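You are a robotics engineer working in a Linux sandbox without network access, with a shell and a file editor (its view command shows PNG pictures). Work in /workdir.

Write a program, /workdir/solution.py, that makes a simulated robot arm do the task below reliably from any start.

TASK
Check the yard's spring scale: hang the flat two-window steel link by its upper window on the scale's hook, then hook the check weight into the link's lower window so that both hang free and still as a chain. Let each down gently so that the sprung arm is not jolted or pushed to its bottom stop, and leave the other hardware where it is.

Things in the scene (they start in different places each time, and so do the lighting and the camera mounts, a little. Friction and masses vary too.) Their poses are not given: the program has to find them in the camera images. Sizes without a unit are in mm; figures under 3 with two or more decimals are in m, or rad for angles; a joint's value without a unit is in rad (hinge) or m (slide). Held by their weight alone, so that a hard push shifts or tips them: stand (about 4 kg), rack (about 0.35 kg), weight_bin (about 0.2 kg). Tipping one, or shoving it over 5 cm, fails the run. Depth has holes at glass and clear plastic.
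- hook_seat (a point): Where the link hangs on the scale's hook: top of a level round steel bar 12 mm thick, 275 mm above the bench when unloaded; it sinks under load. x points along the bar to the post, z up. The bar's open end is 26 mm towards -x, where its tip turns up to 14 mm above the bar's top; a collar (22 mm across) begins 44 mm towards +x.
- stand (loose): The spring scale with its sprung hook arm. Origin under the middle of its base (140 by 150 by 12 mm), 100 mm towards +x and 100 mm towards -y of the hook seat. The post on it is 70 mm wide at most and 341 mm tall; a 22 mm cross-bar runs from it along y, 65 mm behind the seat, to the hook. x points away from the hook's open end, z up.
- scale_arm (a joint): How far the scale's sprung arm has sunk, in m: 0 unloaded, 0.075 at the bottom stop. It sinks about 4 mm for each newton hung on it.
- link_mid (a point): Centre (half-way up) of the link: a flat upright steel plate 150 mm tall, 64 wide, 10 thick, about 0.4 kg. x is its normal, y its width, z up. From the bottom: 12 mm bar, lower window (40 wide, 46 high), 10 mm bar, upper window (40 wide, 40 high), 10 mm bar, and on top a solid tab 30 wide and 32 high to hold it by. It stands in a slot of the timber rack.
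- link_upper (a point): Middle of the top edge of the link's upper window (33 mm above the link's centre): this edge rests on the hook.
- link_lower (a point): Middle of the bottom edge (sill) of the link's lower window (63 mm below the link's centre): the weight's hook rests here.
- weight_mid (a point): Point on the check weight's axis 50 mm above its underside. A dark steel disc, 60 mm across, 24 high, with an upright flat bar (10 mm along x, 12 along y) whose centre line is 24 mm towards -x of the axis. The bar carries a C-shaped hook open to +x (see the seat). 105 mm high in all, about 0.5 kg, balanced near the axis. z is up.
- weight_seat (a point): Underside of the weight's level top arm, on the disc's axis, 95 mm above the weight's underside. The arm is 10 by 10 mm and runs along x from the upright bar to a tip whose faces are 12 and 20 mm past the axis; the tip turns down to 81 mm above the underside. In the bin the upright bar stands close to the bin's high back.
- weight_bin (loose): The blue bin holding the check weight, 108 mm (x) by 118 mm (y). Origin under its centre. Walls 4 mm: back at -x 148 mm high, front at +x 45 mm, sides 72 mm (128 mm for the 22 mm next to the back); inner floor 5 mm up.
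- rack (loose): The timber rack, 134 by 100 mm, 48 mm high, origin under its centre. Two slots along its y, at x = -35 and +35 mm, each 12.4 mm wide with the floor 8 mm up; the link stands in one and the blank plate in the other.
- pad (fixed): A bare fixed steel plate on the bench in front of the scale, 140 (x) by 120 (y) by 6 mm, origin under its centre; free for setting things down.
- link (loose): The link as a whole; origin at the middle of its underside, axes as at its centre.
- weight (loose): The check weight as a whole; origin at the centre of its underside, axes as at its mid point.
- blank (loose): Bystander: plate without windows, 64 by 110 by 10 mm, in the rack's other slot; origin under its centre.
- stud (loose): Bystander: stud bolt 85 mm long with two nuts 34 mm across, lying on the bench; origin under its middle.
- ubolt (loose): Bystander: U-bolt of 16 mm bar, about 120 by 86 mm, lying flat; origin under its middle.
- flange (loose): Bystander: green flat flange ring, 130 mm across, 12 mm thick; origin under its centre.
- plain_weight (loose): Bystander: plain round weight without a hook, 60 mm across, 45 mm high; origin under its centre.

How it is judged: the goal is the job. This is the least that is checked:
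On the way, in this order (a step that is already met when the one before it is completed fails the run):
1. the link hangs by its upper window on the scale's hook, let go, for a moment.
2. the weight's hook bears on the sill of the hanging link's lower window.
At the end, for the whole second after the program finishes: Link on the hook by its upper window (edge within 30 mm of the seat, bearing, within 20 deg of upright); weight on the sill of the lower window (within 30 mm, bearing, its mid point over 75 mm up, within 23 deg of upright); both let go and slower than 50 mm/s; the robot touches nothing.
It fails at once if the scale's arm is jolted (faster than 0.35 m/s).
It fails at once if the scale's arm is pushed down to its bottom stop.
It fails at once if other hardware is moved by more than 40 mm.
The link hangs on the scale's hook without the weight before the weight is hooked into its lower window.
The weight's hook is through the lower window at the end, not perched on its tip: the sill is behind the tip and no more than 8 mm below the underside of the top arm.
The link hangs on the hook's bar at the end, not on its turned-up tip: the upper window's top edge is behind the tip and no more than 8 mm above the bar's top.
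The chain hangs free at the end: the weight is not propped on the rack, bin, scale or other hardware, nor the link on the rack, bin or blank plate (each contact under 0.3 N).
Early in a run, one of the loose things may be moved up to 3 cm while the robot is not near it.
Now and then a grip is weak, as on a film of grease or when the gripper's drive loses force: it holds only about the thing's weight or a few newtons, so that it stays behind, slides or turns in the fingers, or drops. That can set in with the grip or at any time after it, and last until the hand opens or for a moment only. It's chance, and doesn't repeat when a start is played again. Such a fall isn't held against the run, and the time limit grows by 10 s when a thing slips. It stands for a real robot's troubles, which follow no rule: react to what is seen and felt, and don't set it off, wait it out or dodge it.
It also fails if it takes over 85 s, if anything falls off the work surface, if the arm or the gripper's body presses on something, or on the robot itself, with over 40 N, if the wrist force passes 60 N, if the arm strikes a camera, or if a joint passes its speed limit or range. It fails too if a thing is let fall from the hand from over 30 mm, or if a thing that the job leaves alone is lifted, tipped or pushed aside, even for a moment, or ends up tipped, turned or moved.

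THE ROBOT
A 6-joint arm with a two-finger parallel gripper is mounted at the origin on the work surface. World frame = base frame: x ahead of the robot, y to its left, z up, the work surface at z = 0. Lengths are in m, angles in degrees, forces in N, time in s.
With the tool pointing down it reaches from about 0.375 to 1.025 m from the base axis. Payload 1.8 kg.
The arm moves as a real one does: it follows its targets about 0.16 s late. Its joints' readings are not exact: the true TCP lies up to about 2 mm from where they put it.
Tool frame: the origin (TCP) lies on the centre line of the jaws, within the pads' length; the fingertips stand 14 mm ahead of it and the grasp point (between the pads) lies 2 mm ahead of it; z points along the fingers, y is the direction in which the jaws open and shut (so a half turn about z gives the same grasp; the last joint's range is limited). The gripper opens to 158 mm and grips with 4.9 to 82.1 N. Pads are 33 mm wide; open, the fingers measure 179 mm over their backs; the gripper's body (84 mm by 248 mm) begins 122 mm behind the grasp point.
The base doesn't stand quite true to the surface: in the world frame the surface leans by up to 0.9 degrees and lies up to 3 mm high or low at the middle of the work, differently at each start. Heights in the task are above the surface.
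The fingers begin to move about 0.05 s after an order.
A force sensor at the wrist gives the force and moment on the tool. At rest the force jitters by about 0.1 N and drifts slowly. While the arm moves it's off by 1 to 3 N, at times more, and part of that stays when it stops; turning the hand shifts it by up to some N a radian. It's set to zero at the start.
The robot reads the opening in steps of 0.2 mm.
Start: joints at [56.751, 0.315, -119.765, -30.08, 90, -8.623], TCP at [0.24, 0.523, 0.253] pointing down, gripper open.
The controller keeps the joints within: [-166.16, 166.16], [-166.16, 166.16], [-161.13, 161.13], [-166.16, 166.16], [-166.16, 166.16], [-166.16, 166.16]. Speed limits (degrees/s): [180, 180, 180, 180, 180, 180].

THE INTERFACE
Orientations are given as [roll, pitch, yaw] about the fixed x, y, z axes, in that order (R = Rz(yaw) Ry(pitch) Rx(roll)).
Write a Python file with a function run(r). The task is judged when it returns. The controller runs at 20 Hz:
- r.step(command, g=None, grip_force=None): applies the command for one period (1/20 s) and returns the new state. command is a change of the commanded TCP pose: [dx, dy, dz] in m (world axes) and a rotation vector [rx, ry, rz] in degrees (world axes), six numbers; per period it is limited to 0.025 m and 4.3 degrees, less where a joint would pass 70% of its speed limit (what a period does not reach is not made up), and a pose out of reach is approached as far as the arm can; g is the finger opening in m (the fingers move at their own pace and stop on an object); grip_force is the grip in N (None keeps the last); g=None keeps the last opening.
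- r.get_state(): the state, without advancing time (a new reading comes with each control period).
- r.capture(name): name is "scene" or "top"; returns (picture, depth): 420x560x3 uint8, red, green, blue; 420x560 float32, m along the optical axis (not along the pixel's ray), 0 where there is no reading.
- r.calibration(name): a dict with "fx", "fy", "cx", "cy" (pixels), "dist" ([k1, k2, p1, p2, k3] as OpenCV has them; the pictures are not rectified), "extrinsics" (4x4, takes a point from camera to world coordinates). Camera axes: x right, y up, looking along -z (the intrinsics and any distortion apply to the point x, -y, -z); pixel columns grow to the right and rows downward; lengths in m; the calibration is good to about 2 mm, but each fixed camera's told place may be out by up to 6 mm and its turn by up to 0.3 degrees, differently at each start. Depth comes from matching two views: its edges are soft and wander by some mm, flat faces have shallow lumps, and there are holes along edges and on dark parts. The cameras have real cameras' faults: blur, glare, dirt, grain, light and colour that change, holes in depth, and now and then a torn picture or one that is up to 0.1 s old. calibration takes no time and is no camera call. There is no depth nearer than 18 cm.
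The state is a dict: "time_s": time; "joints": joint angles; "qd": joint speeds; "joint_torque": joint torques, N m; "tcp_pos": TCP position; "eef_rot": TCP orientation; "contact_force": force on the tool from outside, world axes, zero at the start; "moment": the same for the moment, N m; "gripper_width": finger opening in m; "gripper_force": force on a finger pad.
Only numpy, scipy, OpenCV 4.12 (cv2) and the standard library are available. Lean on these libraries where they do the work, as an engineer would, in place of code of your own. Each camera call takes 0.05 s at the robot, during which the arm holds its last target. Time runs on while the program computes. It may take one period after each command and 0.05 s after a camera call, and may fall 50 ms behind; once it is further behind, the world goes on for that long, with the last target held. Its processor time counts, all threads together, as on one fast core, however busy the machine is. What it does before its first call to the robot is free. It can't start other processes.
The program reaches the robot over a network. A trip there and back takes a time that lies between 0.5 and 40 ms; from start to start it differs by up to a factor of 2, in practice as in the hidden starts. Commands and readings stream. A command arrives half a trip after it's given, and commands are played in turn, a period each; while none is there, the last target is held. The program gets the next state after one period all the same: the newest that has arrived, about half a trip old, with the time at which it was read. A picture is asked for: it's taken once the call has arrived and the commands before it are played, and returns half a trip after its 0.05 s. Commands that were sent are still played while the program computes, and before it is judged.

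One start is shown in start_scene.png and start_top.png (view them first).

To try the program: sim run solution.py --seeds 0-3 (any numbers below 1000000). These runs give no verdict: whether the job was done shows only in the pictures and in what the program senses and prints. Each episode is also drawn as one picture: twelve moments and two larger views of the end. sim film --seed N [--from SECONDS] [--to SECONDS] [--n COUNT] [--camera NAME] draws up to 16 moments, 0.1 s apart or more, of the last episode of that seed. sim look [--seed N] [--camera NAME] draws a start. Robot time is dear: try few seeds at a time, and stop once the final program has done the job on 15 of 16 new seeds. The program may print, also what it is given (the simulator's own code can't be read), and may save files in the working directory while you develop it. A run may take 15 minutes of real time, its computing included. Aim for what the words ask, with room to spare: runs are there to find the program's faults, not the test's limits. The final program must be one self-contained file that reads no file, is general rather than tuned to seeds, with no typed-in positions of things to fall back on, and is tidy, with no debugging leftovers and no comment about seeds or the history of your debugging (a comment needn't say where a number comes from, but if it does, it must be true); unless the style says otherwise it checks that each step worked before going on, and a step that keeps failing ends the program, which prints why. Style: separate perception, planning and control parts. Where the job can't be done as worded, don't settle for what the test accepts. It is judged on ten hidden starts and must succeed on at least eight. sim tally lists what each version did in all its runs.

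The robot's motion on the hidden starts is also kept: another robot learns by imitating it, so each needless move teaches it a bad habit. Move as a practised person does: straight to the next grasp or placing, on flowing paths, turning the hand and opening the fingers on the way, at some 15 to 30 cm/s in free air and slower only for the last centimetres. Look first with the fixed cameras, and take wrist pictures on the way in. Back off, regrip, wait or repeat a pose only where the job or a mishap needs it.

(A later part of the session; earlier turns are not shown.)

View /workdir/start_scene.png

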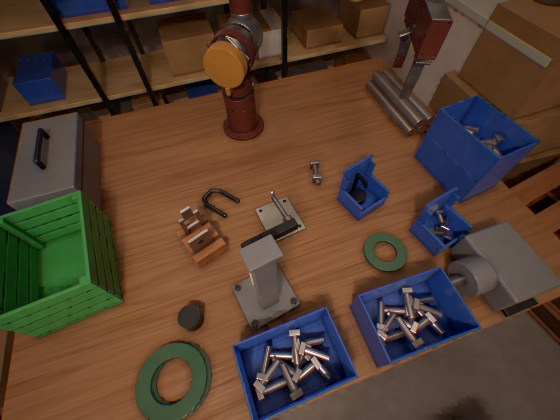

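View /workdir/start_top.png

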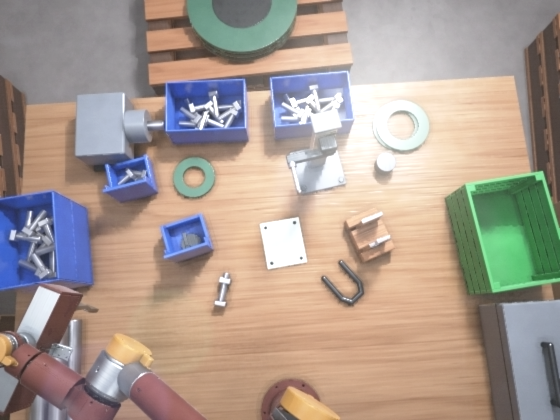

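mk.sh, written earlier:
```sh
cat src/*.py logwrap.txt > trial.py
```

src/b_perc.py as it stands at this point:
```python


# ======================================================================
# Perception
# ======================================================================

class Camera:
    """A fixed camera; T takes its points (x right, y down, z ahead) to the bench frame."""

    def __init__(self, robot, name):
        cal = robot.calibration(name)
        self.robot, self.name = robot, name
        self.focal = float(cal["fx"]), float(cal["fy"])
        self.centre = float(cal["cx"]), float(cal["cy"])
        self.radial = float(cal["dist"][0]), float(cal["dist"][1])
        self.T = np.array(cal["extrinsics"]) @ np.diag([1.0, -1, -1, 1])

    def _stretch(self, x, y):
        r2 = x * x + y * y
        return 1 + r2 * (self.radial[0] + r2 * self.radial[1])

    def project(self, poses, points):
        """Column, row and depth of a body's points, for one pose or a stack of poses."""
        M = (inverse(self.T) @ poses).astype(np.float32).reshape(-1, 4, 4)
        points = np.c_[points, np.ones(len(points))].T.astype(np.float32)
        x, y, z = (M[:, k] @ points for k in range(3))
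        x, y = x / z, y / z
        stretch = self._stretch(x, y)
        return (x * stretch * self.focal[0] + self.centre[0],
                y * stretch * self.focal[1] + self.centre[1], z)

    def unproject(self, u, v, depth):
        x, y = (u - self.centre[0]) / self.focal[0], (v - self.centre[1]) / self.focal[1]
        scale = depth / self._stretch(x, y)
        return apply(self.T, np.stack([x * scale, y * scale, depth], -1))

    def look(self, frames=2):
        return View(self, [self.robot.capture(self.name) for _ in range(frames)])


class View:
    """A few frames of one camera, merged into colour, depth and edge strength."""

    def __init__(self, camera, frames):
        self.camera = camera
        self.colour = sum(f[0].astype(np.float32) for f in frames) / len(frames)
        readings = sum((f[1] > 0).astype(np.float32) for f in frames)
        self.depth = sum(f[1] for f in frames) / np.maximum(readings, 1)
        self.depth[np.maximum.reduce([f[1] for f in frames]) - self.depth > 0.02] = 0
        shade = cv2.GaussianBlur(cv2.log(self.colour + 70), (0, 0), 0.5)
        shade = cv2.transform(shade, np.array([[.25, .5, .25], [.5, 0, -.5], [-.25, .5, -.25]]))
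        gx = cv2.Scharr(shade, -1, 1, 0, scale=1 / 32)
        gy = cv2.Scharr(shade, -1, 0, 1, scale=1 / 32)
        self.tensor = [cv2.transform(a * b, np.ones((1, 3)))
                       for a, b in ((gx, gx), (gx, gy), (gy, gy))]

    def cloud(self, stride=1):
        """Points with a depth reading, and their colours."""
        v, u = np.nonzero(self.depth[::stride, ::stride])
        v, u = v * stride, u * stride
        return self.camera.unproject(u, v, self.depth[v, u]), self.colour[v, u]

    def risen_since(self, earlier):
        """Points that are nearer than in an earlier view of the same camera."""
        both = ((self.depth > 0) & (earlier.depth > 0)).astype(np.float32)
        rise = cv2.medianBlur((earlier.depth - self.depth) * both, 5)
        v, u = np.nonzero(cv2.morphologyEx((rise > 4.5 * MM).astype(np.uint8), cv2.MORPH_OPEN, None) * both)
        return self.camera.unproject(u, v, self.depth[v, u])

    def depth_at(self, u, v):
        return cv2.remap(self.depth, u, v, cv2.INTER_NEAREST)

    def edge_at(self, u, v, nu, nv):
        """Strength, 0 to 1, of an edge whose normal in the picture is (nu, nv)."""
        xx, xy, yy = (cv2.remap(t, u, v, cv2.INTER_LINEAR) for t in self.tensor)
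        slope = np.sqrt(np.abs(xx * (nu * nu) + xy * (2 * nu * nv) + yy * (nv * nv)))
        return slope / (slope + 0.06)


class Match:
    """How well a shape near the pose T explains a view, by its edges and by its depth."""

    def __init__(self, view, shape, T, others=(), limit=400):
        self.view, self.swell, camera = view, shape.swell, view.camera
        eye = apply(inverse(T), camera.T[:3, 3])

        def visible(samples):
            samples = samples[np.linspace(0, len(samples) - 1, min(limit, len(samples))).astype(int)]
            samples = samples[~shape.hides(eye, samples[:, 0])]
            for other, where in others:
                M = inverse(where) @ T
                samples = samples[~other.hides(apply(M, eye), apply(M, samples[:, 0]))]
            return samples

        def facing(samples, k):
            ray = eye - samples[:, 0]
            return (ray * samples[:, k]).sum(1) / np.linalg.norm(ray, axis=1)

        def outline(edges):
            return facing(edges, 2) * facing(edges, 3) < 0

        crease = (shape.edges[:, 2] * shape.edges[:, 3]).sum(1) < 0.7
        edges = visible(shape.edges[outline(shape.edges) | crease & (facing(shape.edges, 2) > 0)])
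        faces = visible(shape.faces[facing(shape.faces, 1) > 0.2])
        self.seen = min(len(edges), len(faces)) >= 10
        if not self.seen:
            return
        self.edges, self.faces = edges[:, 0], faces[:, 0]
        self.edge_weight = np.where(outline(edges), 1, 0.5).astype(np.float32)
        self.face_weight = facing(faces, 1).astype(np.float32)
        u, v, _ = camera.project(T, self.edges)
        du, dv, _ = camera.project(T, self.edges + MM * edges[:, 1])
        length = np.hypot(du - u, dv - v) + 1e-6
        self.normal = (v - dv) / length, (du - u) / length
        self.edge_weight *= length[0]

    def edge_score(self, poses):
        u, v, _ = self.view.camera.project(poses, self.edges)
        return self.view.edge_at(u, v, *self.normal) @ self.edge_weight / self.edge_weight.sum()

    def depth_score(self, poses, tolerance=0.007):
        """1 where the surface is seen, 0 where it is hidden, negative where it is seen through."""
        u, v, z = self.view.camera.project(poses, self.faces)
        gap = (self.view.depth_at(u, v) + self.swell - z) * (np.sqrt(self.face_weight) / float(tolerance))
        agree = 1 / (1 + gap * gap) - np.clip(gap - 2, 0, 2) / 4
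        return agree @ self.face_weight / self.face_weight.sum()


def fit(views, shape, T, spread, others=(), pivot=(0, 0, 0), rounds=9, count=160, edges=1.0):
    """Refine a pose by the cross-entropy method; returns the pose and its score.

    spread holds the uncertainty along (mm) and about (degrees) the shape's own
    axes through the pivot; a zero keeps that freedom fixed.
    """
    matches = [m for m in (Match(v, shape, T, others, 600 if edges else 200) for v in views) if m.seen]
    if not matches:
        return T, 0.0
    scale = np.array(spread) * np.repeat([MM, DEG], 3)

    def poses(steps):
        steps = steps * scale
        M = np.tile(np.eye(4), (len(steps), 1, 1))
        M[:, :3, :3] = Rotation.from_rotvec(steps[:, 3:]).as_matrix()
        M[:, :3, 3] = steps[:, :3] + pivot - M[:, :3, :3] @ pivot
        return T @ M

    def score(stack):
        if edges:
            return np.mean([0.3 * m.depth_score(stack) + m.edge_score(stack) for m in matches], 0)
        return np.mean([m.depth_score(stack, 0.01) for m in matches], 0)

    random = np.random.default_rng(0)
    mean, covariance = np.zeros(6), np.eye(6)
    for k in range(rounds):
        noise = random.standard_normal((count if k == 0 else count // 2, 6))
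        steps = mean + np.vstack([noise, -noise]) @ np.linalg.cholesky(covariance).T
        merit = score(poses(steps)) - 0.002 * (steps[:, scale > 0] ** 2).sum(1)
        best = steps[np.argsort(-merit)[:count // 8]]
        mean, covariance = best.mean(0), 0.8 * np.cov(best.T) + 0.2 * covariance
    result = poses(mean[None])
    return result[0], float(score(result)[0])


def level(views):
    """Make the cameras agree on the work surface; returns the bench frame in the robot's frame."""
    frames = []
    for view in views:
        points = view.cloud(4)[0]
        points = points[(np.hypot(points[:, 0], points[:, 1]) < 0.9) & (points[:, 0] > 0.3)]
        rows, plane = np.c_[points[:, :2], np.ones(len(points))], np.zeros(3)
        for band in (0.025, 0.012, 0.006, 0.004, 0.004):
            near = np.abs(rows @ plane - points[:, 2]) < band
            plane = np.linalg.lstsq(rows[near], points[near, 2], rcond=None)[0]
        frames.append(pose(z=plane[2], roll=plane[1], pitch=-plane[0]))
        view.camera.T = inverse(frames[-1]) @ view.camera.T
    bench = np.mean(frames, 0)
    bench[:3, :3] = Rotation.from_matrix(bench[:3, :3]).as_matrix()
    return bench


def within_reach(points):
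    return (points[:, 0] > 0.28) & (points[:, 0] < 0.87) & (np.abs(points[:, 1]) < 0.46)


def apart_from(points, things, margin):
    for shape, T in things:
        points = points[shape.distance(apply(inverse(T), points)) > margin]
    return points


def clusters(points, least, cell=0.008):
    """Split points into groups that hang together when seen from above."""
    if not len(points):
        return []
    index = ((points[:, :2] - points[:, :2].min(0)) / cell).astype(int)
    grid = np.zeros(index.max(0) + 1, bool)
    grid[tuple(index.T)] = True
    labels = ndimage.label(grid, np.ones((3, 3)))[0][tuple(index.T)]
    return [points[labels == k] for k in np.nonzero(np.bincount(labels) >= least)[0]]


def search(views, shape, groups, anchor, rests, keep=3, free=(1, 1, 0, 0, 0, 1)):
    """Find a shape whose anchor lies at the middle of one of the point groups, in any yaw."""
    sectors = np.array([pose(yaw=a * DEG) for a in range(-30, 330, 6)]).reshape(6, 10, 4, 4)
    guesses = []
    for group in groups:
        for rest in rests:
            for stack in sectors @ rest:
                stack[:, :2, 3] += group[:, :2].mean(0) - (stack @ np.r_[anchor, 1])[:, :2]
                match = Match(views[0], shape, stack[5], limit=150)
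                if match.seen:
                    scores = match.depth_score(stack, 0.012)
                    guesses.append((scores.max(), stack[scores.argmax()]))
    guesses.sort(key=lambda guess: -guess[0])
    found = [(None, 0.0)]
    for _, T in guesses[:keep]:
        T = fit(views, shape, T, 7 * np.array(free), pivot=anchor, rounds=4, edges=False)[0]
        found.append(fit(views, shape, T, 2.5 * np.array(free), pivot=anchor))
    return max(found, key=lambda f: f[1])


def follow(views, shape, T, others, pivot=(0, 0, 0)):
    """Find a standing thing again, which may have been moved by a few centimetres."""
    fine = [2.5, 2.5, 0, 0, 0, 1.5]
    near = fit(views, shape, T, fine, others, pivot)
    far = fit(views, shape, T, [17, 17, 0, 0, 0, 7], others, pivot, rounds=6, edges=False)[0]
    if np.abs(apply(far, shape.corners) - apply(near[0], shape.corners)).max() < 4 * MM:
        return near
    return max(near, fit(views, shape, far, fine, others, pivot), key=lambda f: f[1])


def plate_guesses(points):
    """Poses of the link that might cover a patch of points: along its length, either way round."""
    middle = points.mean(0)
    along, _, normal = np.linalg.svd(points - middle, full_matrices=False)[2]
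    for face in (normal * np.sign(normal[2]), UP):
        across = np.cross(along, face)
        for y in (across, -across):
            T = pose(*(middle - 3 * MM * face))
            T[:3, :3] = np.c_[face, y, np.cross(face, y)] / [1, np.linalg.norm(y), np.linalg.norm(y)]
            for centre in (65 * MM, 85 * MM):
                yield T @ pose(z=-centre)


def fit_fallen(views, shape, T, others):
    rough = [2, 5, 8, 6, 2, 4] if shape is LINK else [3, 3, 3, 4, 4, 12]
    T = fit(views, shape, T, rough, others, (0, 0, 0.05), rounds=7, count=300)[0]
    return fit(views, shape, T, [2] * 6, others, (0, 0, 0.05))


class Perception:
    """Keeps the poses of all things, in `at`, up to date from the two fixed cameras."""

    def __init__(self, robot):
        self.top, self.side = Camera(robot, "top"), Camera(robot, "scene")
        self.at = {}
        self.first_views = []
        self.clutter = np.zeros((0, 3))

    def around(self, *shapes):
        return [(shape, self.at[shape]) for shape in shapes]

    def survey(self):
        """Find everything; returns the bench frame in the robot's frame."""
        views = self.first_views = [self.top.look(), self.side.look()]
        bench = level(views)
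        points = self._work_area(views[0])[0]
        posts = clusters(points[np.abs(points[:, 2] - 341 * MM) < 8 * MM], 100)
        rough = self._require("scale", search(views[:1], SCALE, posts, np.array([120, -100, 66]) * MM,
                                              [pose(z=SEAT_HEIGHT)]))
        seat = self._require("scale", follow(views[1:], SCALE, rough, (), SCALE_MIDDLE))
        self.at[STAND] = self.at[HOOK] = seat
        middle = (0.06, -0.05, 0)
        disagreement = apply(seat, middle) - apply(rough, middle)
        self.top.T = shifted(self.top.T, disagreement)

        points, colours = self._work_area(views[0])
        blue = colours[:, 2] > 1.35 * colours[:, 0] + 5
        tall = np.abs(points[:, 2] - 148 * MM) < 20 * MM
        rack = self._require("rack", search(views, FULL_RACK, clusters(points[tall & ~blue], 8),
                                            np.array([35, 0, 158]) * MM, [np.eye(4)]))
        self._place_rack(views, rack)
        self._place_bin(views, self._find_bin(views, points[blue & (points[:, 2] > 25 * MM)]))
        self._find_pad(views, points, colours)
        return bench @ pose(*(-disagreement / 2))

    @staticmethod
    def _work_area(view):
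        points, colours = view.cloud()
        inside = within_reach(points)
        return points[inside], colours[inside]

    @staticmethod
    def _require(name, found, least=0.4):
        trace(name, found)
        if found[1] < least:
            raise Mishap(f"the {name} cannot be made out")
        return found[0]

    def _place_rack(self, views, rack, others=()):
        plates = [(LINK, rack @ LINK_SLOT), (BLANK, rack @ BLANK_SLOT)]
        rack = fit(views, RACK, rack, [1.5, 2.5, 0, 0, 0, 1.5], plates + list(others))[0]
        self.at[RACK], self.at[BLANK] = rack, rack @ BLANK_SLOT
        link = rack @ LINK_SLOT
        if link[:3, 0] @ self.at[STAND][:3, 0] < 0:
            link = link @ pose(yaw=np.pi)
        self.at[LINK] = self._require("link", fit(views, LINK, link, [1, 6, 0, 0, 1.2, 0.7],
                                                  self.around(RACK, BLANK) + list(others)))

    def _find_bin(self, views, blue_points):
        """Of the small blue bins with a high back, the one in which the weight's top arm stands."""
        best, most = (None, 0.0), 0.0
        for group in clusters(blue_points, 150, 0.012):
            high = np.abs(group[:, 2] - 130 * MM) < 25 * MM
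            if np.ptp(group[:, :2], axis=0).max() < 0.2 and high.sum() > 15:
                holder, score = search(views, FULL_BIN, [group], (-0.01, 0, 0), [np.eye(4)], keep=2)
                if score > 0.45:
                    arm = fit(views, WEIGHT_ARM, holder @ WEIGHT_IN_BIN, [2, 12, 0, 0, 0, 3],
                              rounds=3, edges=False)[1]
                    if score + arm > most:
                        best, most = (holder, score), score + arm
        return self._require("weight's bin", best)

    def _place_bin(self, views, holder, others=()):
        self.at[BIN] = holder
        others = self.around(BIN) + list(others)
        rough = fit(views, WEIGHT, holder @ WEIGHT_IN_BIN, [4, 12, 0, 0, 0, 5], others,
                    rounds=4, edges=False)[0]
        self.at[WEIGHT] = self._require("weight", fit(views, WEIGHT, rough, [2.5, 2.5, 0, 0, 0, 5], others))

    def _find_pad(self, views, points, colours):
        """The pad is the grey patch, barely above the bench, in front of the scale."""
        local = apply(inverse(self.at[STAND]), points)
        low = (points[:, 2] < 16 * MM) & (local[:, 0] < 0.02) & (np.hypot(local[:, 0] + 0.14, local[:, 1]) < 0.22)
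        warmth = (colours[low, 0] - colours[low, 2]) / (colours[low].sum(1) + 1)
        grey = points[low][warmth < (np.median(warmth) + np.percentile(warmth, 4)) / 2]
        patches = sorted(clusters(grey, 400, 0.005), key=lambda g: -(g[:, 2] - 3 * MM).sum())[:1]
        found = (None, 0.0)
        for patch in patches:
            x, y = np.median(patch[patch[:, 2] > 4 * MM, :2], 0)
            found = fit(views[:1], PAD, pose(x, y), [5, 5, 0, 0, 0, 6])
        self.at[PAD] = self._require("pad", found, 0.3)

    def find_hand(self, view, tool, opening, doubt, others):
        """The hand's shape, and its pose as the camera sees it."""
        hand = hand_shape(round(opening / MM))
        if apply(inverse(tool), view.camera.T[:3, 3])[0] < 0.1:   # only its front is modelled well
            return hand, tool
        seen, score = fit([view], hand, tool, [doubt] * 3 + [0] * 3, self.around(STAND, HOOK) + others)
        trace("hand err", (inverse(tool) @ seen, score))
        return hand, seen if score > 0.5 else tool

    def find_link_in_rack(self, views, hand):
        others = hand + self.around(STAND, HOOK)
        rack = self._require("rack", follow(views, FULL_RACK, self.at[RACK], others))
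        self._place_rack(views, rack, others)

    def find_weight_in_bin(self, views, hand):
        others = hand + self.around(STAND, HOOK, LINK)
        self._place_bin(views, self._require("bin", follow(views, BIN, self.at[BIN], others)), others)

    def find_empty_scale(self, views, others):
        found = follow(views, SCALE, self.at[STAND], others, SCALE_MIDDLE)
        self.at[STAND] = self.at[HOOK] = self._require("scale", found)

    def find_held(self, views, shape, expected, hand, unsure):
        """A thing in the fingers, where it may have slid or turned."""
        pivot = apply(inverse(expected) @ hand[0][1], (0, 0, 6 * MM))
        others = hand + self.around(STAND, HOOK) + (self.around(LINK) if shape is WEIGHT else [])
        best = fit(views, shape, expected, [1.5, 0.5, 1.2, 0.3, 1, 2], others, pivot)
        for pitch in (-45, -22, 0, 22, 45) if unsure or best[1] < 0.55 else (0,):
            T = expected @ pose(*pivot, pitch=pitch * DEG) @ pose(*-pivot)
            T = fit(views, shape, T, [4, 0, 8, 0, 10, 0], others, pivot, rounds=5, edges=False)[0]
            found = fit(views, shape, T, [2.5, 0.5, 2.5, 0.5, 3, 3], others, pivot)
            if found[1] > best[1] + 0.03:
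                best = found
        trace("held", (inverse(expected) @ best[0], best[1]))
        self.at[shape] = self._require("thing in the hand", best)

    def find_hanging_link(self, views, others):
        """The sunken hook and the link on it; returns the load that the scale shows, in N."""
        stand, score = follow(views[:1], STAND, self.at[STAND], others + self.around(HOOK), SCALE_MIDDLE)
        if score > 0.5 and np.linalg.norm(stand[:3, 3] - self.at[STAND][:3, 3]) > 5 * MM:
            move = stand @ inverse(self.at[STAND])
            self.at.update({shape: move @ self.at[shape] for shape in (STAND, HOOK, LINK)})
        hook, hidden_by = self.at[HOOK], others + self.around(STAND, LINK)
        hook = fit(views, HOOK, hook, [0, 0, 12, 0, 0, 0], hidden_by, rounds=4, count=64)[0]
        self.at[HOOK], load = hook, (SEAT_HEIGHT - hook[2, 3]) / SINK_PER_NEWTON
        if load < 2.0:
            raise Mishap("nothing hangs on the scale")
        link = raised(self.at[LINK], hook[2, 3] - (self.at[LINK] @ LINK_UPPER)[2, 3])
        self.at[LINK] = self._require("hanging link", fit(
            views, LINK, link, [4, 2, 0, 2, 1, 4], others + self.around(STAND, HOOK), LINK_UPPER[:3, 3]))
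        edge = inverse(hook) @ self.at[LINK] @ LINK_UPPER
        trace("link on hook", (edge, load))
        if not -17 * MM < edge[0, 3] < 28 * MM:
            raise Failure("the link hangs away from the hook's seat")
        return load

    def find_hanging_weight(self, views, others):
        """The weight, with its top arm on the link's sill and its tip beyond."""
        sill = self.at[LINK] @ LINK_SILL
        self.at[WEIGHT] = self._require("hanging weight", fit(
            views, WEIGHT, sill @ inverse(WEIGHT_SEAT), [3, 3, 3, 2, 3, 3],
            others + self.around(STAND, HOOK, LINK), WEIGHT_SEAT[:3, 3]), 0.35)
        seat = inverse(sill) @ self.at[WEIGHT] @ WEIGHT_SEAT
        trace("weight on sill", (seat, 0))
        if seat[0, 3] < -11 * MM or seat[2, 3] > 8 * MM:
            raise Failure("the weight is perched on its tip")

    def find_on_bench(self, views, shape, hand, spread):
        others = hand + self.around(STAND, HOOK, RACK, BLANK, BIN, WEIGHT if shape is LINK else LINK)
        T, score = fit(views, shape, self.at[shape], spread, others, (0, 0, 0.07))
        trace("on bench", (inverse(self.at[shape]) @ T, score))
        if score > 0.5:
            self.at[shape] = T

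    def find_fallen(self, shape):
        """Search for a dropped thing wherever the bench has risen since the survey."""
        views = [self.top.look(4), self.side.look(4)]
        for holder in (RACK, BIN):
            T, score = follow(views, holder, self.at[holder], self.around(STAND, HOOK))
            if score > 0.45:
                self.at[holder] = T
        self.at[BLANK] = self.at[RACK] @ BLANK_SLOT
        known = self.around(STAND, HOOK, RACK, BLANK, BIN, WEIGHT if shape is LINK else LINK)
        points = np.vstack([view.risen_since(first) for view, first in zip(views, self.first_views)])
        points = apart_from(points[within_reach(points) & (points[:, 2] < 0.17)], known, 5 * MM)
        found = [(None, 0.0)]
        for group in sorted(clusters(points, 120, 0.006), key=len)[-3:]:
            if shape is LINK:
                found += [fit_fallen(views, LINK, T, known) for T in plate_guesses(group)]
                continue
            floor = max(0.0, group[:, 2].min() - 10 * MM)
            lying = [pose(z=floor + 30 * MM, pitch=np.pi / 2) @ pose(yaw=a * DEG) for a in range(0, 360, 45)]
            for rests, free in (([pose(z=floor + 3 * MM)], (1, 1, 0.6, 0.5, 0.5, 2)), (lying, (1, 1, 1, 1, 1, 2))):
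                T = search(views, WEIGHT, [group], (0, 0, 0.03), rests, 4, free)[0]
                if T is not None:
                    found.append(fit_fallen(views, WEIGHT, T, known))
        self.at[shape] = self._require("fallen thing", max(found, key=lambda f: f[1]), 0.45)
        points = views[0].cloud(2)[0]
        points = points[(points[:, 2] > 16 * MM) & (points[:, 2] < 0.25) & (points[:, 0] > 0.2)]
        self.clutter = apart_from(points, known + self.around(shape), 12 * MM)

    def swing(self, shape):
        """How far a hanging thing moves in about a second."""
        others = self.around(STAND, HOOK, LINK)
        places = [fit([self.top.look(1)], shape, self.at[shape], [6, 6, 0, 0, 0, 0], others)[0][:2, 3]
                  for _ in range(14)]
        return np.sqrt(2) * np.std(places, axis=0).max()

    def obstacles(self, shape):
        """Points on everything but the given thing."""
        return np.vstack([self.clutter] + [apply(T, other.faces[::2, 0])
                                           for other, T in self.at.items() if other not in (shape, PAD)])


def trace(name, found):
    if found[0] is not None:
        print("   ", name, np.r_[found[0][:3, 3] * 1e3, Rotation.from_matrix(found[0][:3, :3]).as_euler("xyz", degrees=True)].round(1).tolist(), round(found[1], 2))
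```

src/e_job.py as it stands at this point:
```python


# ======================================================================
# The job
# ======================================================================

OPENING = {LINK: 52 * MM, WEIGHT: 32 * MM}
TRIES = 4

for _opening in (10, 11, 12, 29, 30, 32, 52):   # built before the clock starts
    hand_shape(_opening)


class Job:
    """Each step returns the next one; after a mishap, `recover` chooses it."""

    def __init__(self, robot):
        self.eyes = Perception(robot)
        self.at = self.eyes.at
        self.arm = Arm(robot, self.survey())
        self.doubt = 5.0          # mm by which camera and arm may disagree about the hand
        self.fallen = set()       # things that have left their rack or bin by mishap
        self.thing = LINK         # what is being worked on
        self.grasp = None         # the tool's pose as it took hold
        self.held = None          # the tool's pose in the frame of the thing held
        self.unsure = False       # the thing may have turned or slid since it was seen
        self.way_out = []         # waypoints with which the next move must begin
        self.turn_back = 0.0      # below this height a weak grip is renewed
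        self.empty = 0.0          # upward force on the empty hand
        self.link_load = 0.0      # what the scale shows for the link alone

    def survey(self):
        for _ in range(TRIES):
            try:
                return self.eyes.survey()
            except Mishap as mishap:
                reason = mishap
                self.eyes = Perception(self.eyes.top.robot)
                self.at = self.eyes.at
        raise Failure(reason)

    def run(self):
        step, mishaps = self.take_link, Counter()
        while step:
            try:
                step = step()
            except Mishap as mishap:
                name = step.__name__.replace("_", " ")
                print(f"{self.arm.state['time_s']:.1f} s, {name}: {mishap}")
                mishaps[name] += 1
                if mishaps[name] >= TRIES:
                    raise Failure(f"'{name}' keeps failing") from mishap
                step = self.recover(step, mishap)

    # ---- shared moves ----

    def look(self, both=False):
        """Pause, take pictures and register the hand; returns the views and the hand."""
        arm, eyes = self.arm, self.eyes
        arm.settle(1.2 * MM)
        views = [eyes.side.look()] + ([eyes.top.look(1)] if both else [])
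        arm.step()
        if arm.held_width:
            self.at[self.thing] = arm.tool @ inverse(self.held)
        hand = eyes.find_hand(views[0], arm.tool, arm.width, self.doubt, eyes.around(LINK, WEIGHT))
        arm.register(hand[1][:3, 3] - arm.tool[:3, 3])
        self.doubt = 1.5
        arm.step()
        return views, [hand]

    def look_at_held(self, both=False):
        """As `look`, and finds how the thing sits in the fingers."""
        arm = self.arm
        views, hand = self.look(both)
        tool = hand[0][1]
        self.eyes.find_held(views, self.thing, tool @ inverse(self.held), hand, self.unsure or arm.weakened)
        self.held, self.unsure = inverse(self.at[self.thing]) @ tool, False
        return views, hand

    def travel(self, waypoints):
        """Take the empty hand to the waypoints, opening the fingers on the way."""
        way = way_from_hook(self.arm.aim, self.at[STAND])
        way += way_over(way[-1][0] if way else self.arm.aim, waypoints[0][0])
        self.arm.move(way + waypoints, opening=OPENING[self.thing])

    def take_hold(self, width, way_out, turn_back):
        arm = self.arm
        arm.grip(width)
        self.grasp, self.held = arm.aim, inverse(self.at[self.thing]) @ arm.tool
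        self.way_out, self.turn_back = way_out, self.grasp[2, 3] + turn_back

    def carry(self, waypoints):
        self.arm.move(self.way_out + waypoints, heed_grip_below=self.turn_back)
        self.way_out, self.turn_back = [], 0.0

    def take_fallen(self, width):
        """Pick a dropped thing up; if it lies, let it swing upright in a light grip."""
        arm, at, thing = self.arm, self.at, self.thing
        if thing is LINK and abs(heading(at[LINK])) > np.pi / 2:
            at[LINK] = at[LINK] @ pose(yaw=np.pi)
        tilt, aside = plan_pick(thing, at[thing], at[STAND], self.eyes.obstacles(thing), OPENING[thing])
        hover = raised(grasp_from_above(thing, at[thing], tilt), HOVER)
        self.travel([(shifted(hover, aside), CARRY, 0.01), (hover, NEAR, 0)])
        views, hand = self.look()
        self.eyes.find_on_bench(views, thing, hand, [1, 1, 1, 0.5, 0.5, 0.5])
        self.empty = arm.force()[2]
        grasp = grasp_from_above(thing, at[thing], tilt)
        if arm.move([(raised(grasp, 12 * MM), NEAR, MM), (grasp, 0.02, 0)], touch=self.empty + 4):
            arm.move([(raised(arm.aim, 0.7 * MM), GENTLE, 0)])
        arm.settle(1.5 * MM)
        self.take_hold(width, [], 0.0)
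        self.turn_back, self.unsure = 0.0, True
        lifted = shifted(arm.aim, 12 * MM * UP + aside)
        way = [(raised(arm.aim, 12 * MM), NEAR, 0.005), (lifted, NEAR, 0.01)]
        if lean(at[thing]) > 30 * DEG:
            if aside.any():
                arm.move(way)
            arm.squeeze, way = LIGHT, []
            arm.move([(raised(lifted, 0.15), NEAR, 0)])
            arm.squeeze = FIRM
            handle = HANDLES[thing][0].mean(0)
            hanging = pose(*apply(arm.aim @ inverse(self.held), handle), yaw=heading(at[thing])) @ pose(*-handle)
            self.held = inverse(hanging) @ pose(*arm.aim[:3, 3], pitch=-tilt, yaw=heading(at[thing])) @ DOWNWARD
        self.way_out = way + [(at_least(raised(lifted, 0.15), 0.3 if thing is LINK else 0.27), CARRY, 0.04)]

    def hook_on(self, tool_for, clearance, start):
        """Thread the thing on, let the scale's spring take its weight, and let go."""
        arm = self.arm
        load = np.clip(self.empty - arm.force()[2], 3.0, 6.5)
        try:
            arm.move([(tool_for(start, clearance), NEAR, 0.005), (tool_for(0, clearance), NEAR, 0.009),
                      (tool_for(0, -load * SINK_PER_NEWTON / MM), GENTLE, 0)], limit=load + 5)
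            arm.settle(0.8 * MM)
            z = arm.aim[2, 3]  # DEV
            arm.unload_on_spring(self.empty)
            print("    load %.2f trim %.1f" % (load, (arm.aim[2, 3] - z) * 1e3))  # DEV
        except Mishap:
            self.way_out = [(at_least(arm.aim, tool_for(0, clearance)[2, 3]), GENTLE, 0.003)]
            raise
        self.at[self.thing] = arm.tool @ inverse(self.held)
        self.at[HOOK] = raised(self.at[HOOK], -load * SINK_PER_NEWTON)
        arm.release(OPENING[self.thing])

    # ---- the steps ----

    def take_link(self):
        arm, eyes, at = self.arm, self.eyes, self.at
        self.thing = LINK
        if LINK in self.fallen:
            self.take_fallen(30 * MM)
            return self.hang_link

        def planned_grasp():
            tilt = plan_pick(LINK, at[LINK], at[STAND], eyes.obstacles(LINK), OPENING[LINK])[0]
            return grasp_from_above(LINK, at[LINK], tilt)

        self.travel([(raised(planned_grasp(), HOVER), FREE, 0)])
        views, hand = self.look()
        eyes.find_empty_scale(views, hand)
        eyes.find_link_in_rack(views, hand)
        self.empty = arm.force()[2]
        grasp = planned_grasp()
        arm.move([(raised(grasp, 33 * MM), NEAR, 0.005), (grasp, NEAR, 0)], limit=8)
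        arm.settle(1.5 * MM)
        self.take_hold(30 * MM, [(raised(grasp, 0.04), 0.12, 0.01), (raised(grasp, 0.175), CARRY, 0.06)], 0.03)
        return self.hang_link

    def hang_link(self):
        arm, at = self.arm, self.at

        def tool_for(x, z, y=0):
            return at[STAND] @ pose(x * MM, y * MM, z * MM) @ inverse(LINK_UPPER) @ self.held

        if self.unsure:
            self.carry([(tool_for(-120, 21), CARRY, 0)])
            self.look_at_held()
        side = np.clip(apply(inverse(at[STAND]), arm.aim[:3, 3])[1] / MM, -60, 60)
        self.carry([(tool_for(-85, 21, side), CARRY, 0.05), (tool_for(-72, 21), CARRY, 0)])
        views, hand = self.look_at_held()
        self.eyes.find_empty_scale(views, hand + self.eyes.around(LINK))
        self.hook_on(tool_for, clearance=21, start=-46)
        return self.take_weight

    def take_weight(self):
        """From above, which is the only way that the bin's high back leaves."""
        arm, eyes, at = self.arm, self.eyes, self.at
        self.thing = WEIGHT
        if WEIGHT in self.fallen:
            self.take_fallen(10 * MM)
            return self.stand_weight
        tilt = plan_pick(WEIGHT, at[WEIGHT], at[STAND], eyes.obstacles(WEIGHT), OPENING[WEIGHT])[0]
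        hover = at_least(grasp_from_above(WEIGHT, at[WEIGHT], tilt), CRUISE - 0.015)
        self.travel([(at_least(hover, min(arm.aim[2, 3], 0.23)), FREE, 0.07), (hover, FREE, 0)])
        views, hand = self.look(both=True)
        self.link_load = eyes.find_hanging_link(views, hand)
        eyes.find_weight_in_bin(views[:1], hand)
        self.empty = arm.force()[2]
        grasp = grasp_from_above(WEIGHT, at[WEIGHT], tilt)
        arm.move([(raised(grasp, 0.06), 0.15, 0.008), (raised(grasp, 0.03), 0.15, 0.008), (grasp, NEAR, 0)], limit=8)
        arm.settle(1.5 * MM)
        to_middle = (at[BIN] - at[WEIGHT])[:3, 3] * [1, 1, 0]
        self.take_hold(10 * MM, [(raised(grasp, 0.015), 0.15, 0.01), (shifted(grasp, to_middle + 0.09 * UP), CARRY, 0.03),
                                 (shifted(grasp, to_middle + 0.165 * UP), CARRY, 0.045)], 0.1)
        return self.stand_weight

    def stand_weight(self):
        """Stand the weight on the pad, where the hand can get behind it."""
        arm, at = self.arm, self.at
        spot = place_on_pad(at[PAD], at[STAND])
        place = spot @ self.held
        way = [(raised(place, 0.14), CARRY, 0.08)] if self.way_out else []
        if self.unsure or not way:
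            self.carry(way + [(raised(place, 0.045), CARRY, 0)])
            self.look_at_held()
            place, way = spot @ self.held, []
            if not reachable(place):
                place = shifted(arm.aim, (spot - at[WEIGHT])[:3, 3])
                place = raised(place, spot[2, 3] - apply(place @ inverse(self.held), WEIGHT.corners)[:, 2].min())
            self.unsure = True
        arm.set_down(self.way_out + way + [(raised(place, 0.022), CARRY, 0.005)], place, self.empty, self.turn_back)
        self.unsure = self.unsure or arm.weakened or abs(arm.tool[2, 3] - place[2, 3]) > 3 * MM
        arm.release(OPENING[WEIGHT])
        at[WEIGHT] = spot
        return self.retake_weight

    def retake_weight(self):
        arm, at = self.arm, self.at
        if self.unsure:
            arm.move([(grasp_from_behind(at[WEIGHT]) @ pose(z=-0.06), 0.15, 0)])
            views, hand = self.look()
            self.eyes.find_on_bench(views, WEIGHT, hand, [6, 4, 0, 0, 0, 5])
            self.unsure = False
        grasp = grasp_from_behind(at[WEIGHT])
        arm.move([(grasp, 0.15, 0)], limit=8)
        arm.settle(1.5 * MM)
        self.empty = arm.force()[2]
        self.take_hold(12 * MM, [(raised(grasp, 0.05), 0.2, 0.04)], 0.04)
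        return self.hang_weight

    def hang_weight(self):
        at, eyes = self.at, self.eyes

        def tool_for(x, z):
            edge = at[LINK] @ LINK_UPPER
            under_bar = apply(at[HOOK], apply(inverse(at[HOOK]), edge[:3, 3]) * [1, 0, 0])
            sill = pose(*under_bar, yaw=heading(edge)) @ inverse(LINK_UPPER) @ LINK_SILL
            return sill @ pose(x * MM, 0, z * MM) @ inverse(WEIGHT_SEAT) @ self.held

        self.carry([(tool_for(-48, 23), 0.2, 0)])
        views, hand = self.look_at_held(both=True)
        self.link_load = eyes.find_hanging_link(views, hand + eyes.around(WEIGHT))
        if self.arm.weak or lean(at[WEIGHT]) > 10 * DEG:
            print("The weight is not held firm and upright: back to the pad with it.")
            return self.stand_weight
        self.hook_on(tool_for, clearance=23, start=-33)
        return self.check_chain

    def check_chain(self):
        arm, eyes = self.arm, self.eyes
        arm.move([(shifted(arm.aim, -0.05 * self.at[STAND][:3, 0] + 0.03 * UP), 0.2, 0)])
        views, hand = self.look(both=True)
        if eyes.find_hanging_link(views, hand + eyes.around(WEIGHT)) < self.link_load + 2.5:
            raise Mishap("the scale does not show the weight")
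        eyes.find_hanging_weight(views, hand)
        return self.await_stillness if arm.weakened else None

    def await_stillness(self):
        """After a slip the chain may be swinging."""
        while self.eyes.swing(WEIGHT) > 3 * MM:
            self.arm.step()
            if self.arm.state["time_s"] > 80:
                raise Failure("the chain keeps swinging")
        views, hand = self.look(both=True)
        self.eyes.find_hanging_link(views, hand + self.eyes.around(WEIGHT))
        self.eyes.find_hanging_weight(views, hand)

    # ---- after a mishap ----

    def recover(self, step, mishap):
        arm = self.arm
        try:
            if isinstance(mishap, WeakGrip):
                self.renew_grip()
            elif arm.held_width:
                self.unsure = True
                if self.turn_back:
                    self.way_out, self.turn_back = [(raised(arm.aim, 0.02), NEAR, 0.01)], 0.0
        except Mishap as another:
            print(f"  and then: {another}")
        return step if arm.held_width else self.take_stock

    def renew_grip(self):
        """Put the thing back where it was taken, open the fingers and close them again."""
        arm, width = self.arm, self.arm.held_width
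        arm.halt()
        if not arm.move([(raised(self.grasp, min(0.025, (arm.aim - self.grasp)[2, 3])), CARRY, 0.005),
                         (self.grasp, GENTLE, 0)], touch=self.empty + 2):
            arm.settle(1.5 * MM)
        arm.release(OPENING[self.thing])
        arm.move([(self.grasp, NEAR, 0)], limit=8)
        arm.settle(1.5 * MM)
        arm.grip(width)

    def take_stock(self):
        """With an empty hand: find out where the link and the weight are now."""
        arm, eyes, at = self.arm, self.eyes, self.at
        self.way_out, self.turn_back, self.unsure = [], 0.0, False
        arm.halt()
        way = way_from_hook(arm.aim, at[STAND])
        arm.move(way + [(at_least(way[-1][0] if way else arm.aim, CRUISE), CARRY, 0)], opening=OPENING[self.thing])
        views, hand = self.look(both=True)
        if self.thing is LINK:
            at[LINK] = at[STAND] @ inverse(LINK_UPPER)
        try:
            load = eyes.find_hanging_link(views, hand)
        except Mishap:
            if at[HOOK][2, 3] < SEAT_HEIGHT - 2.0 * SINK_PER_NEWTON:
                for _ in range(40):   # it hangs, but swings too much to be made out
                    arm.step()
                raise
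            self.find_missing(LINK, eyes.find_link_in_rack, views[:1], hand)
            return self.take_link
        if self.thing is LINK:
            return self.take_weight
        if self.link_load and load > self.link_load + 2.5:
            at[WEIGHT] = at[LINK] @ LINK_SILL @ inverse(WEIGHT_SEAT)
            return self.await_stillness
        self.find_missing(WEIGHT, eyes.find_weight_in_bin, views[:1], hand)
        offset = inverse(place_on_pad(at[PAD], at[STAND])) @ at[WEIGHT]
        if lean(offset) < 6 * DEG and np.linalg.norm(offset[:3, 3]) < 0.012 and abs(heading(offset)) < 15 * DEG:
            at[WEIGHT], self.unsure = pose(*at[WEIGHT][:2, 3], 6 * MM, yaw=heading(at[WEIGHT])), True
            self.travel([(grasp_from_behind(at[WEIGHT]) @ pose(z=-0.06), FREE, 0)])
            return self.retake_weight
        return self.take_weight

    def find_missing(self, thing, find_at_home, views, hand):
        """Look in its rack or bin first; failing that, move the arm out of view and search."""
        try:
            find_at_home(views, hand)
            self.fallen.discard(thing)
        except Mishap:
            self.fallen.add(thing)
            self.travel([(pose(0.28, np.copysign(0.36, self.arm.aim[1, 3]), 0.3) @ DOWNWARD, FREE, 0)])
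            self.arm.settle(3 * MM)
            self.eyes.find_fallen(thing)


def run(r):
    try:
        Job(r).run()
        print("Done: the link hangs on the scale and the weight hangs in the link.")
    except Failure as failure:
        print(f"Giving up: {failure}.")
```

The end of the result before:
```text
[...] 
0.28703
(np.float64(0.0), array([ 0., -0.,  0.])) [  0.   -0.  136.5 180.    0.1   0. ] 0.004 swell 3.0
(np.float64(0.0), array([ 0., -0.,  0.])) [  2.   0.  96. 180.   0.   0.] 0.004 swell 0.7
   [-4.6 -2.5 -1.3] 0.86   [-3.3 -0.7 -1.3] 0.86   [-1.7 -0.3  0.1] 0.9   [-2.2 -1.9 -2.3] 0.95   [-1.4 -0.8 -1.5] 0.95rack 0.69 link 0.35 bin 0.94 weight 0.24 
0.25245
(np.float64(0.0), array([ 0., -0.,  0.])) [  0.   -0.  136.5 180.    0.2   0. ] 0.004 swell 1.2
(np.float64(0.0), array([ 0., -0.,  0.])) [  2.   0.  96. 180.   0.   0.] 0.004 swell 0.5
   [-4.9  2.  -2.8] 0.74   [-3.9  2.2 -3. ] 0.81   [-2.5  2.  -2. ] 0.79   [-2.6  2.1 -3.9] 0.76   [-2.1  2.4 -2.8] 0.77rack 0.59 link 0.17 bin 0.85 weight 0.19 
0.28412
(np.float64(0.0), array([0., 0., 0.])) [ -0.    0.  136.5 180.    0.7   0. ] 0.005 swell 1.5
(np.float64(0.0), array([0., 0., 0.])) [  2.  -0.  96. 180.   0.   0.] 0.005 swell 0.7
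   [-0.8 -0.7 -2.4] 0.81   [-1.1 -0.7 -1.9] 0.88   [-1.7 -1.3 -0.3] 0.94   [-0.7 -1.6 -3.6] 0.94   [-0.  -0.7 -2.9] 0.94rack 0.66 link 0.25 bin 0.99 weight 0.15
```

```bash
cd /workdir; cat >> dev.py <<'E'
E
cat > ed.py <<'E'
def sub(f,*prs):
    s=open(f).read()
    for a,b in prs:
        assert a in s,a
        s=s.replace(a,b)
    open(f,'w').write(s)
E
python3 - <<'E'
from ed import sub
sub('src/b_perc.py',("least=0.4):","least=0.49):"),('''self._require("thing in the hand", best)''','''self._require("thing in the hand", best, 0.42)'''),("LINK_UPPER[:3, 3]))\n        edge","LINK_UPPER[:3, 3]), 0.42)\n        edge"))
E
cat > go.sh <<'E'
sh mk.sh; sim run trial.py --seeds $1 > o.txt; cat o.txt >> all.txt; grep -v -E "  rack|  scale|  pad|  bin|weight's bin|thing in the hand \[|  hanging|printed:|drawn${2:+|$2}" o.txt | sed 's/(forces smoothed.*limit)//'; sim tally | tail -2 | head -1
E
sh go.sh 3-5; sh go.sh 0
```

```text
seed 3: ran (27.37 s, 0.59 s of it while the program computed)
  peaks : {'wrist_N': 8.84, 'joint_speed': 0.55}
    key 0.28184
        link [465.2, 282.1, 8.0, -0.0, -0.3, 0.3] 0.72
        weight [508.8, -299.3, 5.0, 0.0, 0.0, 10.5] 0.73
        hand err [-3.6, 0.4, 2.6, 0.0, 0.0, -0.0] 0.88
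        link [465.4, 282.0, 8.0, 0.0, -0.4, 0.6] 0.78
        hand err [0.4, -0.4, -0.1, -0.0, 0.0, 0.0] 0.94
        held [-1.1, -0.7, -1.1, -0.2, 0.7, 0.8] 0.89
        load 4.88 trim 0.0
        hand err [-0.0, 1.1, -1.9, 0.0, 0.0, 0.0] 0.89
        link on hook [0.4, -0.6, -0.0, 0.1, 0.3, -0.9] 4.84
        weight [510.2, -299.2, 5.0, 0.0, 0.0, 8.2] 0.85
        hand err [-0.5, 0.6, 2.0, -0.0, 0.0, -0.0] 0.9
        held [-0.6, -0.7, -1.1, -0.1, 0.4, -1.0] 0.77
        link on hook [0.3, -0.3, 0.0, 0.1, 0.2, -1.5] 4.72
        load 4.55 trim -1.2
        hand err [1.0, -1.3, -0.2, -0.0, 0.0, 0.0] 0.9
        link on hook [-0.1, -0.5, 0.0, 0.6, -0.1, 0.1] 9.59
        weight on sill [-0.2, -1.4, -0.3, 0.1, 0.1, -1.1] 0
    Done: the link hangs on the scale and the weight hangs in the link.
seed 4: ran (25.0 s, 0.6 s of it while the program computed)
  peaks : {'wrist_N': 6.5, 'joint_speed': 0.52}
    key 0.30439
        link [503.2, 267.4, 8.0, -0.0, -0.4, -6.0] 0.61
        weight [508.4, -282.0, 5.0, 0.0, 0.0, 12.8] 0.75
        hand err [-6.5, 0.2, 1.2, -0.0, 0.0, -0.0] 0.91
        link [502.1, 268.7, 8.0, -0.0, -0.3, -6.0] 0.7
        hand err [0.7, -0.5, 0.1, -0.0, 0.0, 0.0] 0.91
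        held [-1.9, 0.3, -1.3, 0.1, 0.9, 0.4] 0.82
        load 3.74 trim 0.5
        hand err [0.5, 0.7, -0.5, 0.0, 0.0, 0.0] 0.93
        link on hook [0.3, -0.5, 0.0, 0.5, -0.4, -1.1] 4.06
        weight [509.4, -282.1, 5.0, 0.0, 0.0, 12.9] 0.81
        hand err [-0.7, 0.4, 1.1, -0.0, 0.0, 0.0] 0.88
        held [0.9, 0.5, -0.6, 0.1, -0.2, 0.7] 0.66
        link on hook [0.4, -0.8, -0.0, 0.8, -0.5, -2.2] 4.04
        load 3.52 trim -1.4
        hand err [0.5, 0.1, 0.5, 0.0, 0.0, -0.0] 0.89
        link on hook [0.4, -1.4, -0.0, 0.5, -0.9, -1.6] 7.43
        weight on sill [1.0, -1.2, 0.5, 0.2, 0.9, 1.0] 0
    Done: the link hangs on the scale and the weight hangs in the link.
seed 5: ran (25.14 s, 0.55 s of it while the program computed)
  peaks : {'wrist_N': 9.82, 'joint_speed': 0.55}
    key 0.28049
        link [536.1, 299.7, 8.0, 0.0, -0.3, -10.2] 0.8
        weight [463.5, -265.1, 5.0, 0.0, 0.0, 20.2] 0.77
        hand err [-3.5, 1.2, 5.4, 0.0, 0.0, -0.0] 0.85
        link [535.1, 297.5, 8.0, -0.0, -0.5, -10.0] 0.89
        hand err [1.0, -0.8, 0.1, 0.0, 0.0, -0.0] 0.9
        held [-1.2, 0.4, -0.5, 0.1, 0.4, 0.2] 0.89
        load 3.97 trim -0.4
        hand err [-0.0, 1.2, -0.5, -0.0, 0.0, 0.0] 0.86
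        link on hook [1.7, -0.3, 0.0, 1.3, -0.0, -0.7] 3.86
        weight [465.1, -265.9, 5.0, 0.0, 0.0, 21.2] 0.85
        hand err [-0.9, 0.4, 1.5, 0.0, 0.0, -0.0] 0.93
        held [-0.0, 0.8, -0.2, 0.1, 0.2, 0.2] 0.77
        link on hook [1.5, -1.3, -0.0, 1.4, -0.3, -0.4] 3.75
        load 6.01 trim -0.8
        hand err [0.4, -0.8, -0.2, -0.0, 0.0, -0.0] 0.95
        link on hook [2.5, -1.2, 0.0, 0.7, -0.6, 1.1] 9.49
        weight on sill [0.1, -1.1, -0.2, 0.6, 1.6, -2.2] 0
    Done: the link hangs on the scale and the weight hangs in the link.
3 run
version 8, trial.py: 3 runs, on seeds 3-5; peak wrist force 10 N, highest fall 0 mm, largest shift of a thing to be left alone 0 mm
seed 0: ran (24.92 s, 0.66 s of it while the program computed)
  peaks : {'wrist_N': 8.59, 'joint_speed': 0.51}
    key 0.27722
        link [565.2, 241.6, 8.0, -0.0, -0.5, -20.2] 0.71
        weight [497.8, -232.8, 5.0, 0.0, 0.0, -7.8] 0.71
        hand err [-1.3, 1.0, -0.8, 0.0, 0.0, -0.0] 0.84
        link [565.2, 241.5, 8.0, 0.0, -0.5, -19.6] 0.8
        hand err [0.1, -0.2, -0.2, 0.0, 0.0, 0.0] 0.92
        held [-2.1, 0.6, -1.7, 0.2, 1.1, -1.3] 0.91
        load 3.64 trim -1.0
        hand err [-0.4, -0.3, -0.8, -0.0, 0.0, 0.0] 0.91
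        link on hook [0.2, -0.9, -0.0, 1.1, 0.2, -0.3] 4.04
        weight [499.4, -232.3, 5.0, 0.0, 0.0, -8.3] 0.83
        hand err [0.2, 0.5, 1.5, -0.0, 0.0, 0.0] 0.96
        held [0.1, 0.7, -0.8, 0.1, 0.3, 0.2] 0.72
        link on hook [-0.1, -1.2, -0.0, 0.3, 0.6, 0.8] 4.2
        load 4.95 trim -0.7
        hand err [0.7, 0.1, 0.2, 0.0, 0.0, 0.0] 0.96
        link on hook [0.3, -1.4, -0.0, 0.4, -0.2, 0.5] 8.6
        weight on sill [0.4, -1.6, -0.1, 0.9, 1.0, 1.8] 0
    Done: the link hangs on the scale and the weight hangs in the link.
1 run
version 8, trial.py: 4 runs, on seeds 0,3-5; peak wrist force 10 N, highest fall 0 mm, largest shift of a thing to be left alone 0 mm
```

```bash
cd /workdir; sed -i 's/self.link_load + 2.5/self.link_load + LEAST_LOAD/; s/SEAT_HEIGHT - 2.0 \*/SEAT_HEIGHT - LEAST_LOAD */; s/3.0, 6.5)/2.5, 7.5)/' src/e_job.py; sed -i 's/load < 2.0/load < LEAST_LOAD/' src/b_perc.py; sed -i 's/^SINK_PER_NEWTON = .*/&\nLEAST_LOAD = 1.6   # N on the scale that show that one more thing hangs on it/' src/a_geom.py
echo '[{"in":"hang_link","at":38,"n":5},{"in":"stand_weight","at":34,"n":5},{"in":"hang_weight","at":22,"n":5},{"in":"hang_link","at":3,"n":60,"f":5},{"in":"hang_link","at":24,"n":5}]' > inject.json; sh go.sh 9-13 "hand err|  link \[|  weight \["
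```

```text
seed 9: ran (25.62 s, 1.14 s of it while the program computed)
  peaks : {'wrist_N': 9.25, 'joint_speed': 0.45}
    key 0.30544
        held [-1.8, 0.4, 0.4, 0.1, 1.0, -0.7] 0.92
        load 3.25 trim -2.0
        link on hook [0.5, 0.1, -0.0, 0.6, -0.5, -1.9] 3.23
    INJECT {'in': 'stand_weight', 'at': 34, 'n': 5, 'k': 35} [ 0.506 -0.125  0.251]
        on bench [-1.3, 4.9, 0.0, 0.0, 0.0, -2.4] 0.67
    19.6 s, retake weight: the fingers closed to 1 mm, not 12 mm
        link on hook [0.4, 1.0, 0.0, -0.3, -0.5, -0.5] 3.32
        fallen thing [393.6, 21.8, 25.1, 89.7, -25.0, 174.1] 0.86
    Giving up: the hand has no room to take hold.
seed 10: ran (13.51 s, 1.2 s of it while the program computed)
  peaks : {'wrist_N': 6.67, 'joint_speed': 0.25}
    key 0.28726
    INJECT {'in': 'hang_link', 'at': 38, 'n': 5, 'k': 39} [ 0.552 -0.093  0.328]
    8.1 s, hang link: it slipped out of the fingers
        fallen thing [603.6, -75.2, -1.2, -34.1, -88.0, 129.9] 0.89
    Giving up: the hand has no room to take hold.
seed 11: ran (2.79 s, 0.46 s of it while the program computed)
  peaks : {'wrist_N': 0.11, 'joint_speed': 0.0}
    key 0.28108
    Giving up: the scale cannot be made out.
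seed 12: ran (34.16 s, 0.74 s of it while the program computed)
  peaks : {'wrist_N': 13.9, 'joint_speed': 0.39}
    key 0.27064
    INJECT {'in': 'hang_link', 'at': 3, 'n': 60, 'f': 5, 'k': 4} [ 0.499 -0.262  0.15 ]
    6.0 s, hang link: the grip is weak
        held [-3.2, 0.7, -1.9, 0.2, 1.0, 0.7] 0.8
        load 4.41 trim -1.7
        link on hook [0.6, 0.8, -0.0, 0.3, -0.3, -1.8] 4.72
    18.1 s, stand weight: the grip is weak
        on bench [6.1, -2.2, 0.0, 0.0, 0.0, -2.1] 0.84
        held [-0.4, 1.5, -0.8, 0.1, 0.3, 2.0] 0.71
        link on hook [0.5, 0.5, -0.0, 0.4, -0.1, -1.7] 4.69
        load 5.54 trim -0.6
        link on hook [0.8, 0.6, 0.0, 1.2, -0.4, -2.7] 10.63
        weight on sill [-1.1, -2.1, -2.0, -1.0, 0.7, -0.5] 0
    Done: the link hangs on the scale and the weight hangs in the link.
seed 13: ran (39.68 s, 1.42 s of it while the program computed)
  peaks : {'wrist_N': 7.68, 'joint_speed': 0.54}
    key 0.31292
    INJECT {'in': 'hang_link', 'at': 24, 'n': 5, 'k': 25} [ 0.508 -0.233  0.313]
    7.4 s, hang link: it slipped out of the fingers
        fallen thing [456.2, -156.1, 0.9, -10.2, -86.9, -91.3] 0.91
        on bench [-1.0, 3.2, 0.0, 0.3, 0.2, -0.1] 0.94
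        held [-11.1, -0.1, -4.5, -0.1, 8.2, 0.3] 0.83
        held [-1.6, -0.3, -0.5, -0.1, 0.6, -0.1] 0.88
        load 4.04 trim -2.7
        link on hook [1.2, -0.9, 0.0, 2.0, -0.0, -0.3] 4.39
        held [-0.8, -0.5, -0.6, 0.1, 0.3, -0.7] 0.74
        link on hook [0.7, -0.8, 0.0, 2.0, -0.3, 0.3] 4.41
        load 4.01 trim -0.8
        link on hook [1.1, -1.3, -0.0, 1.6, -0.4, -0.3] 8.36
        weight on sill [0.6, -2.5, 0.5, 0.3, 1.7, -0.0] 0
    Done: the link hangs on the scale and the weight hangs in the link.
5 run
version 9, trial.py: 5 runs, on seeds 9-13; peak wrist force 14 N, highest fall 149 mm, largest shift of a thing to be left alone 6 mm
```

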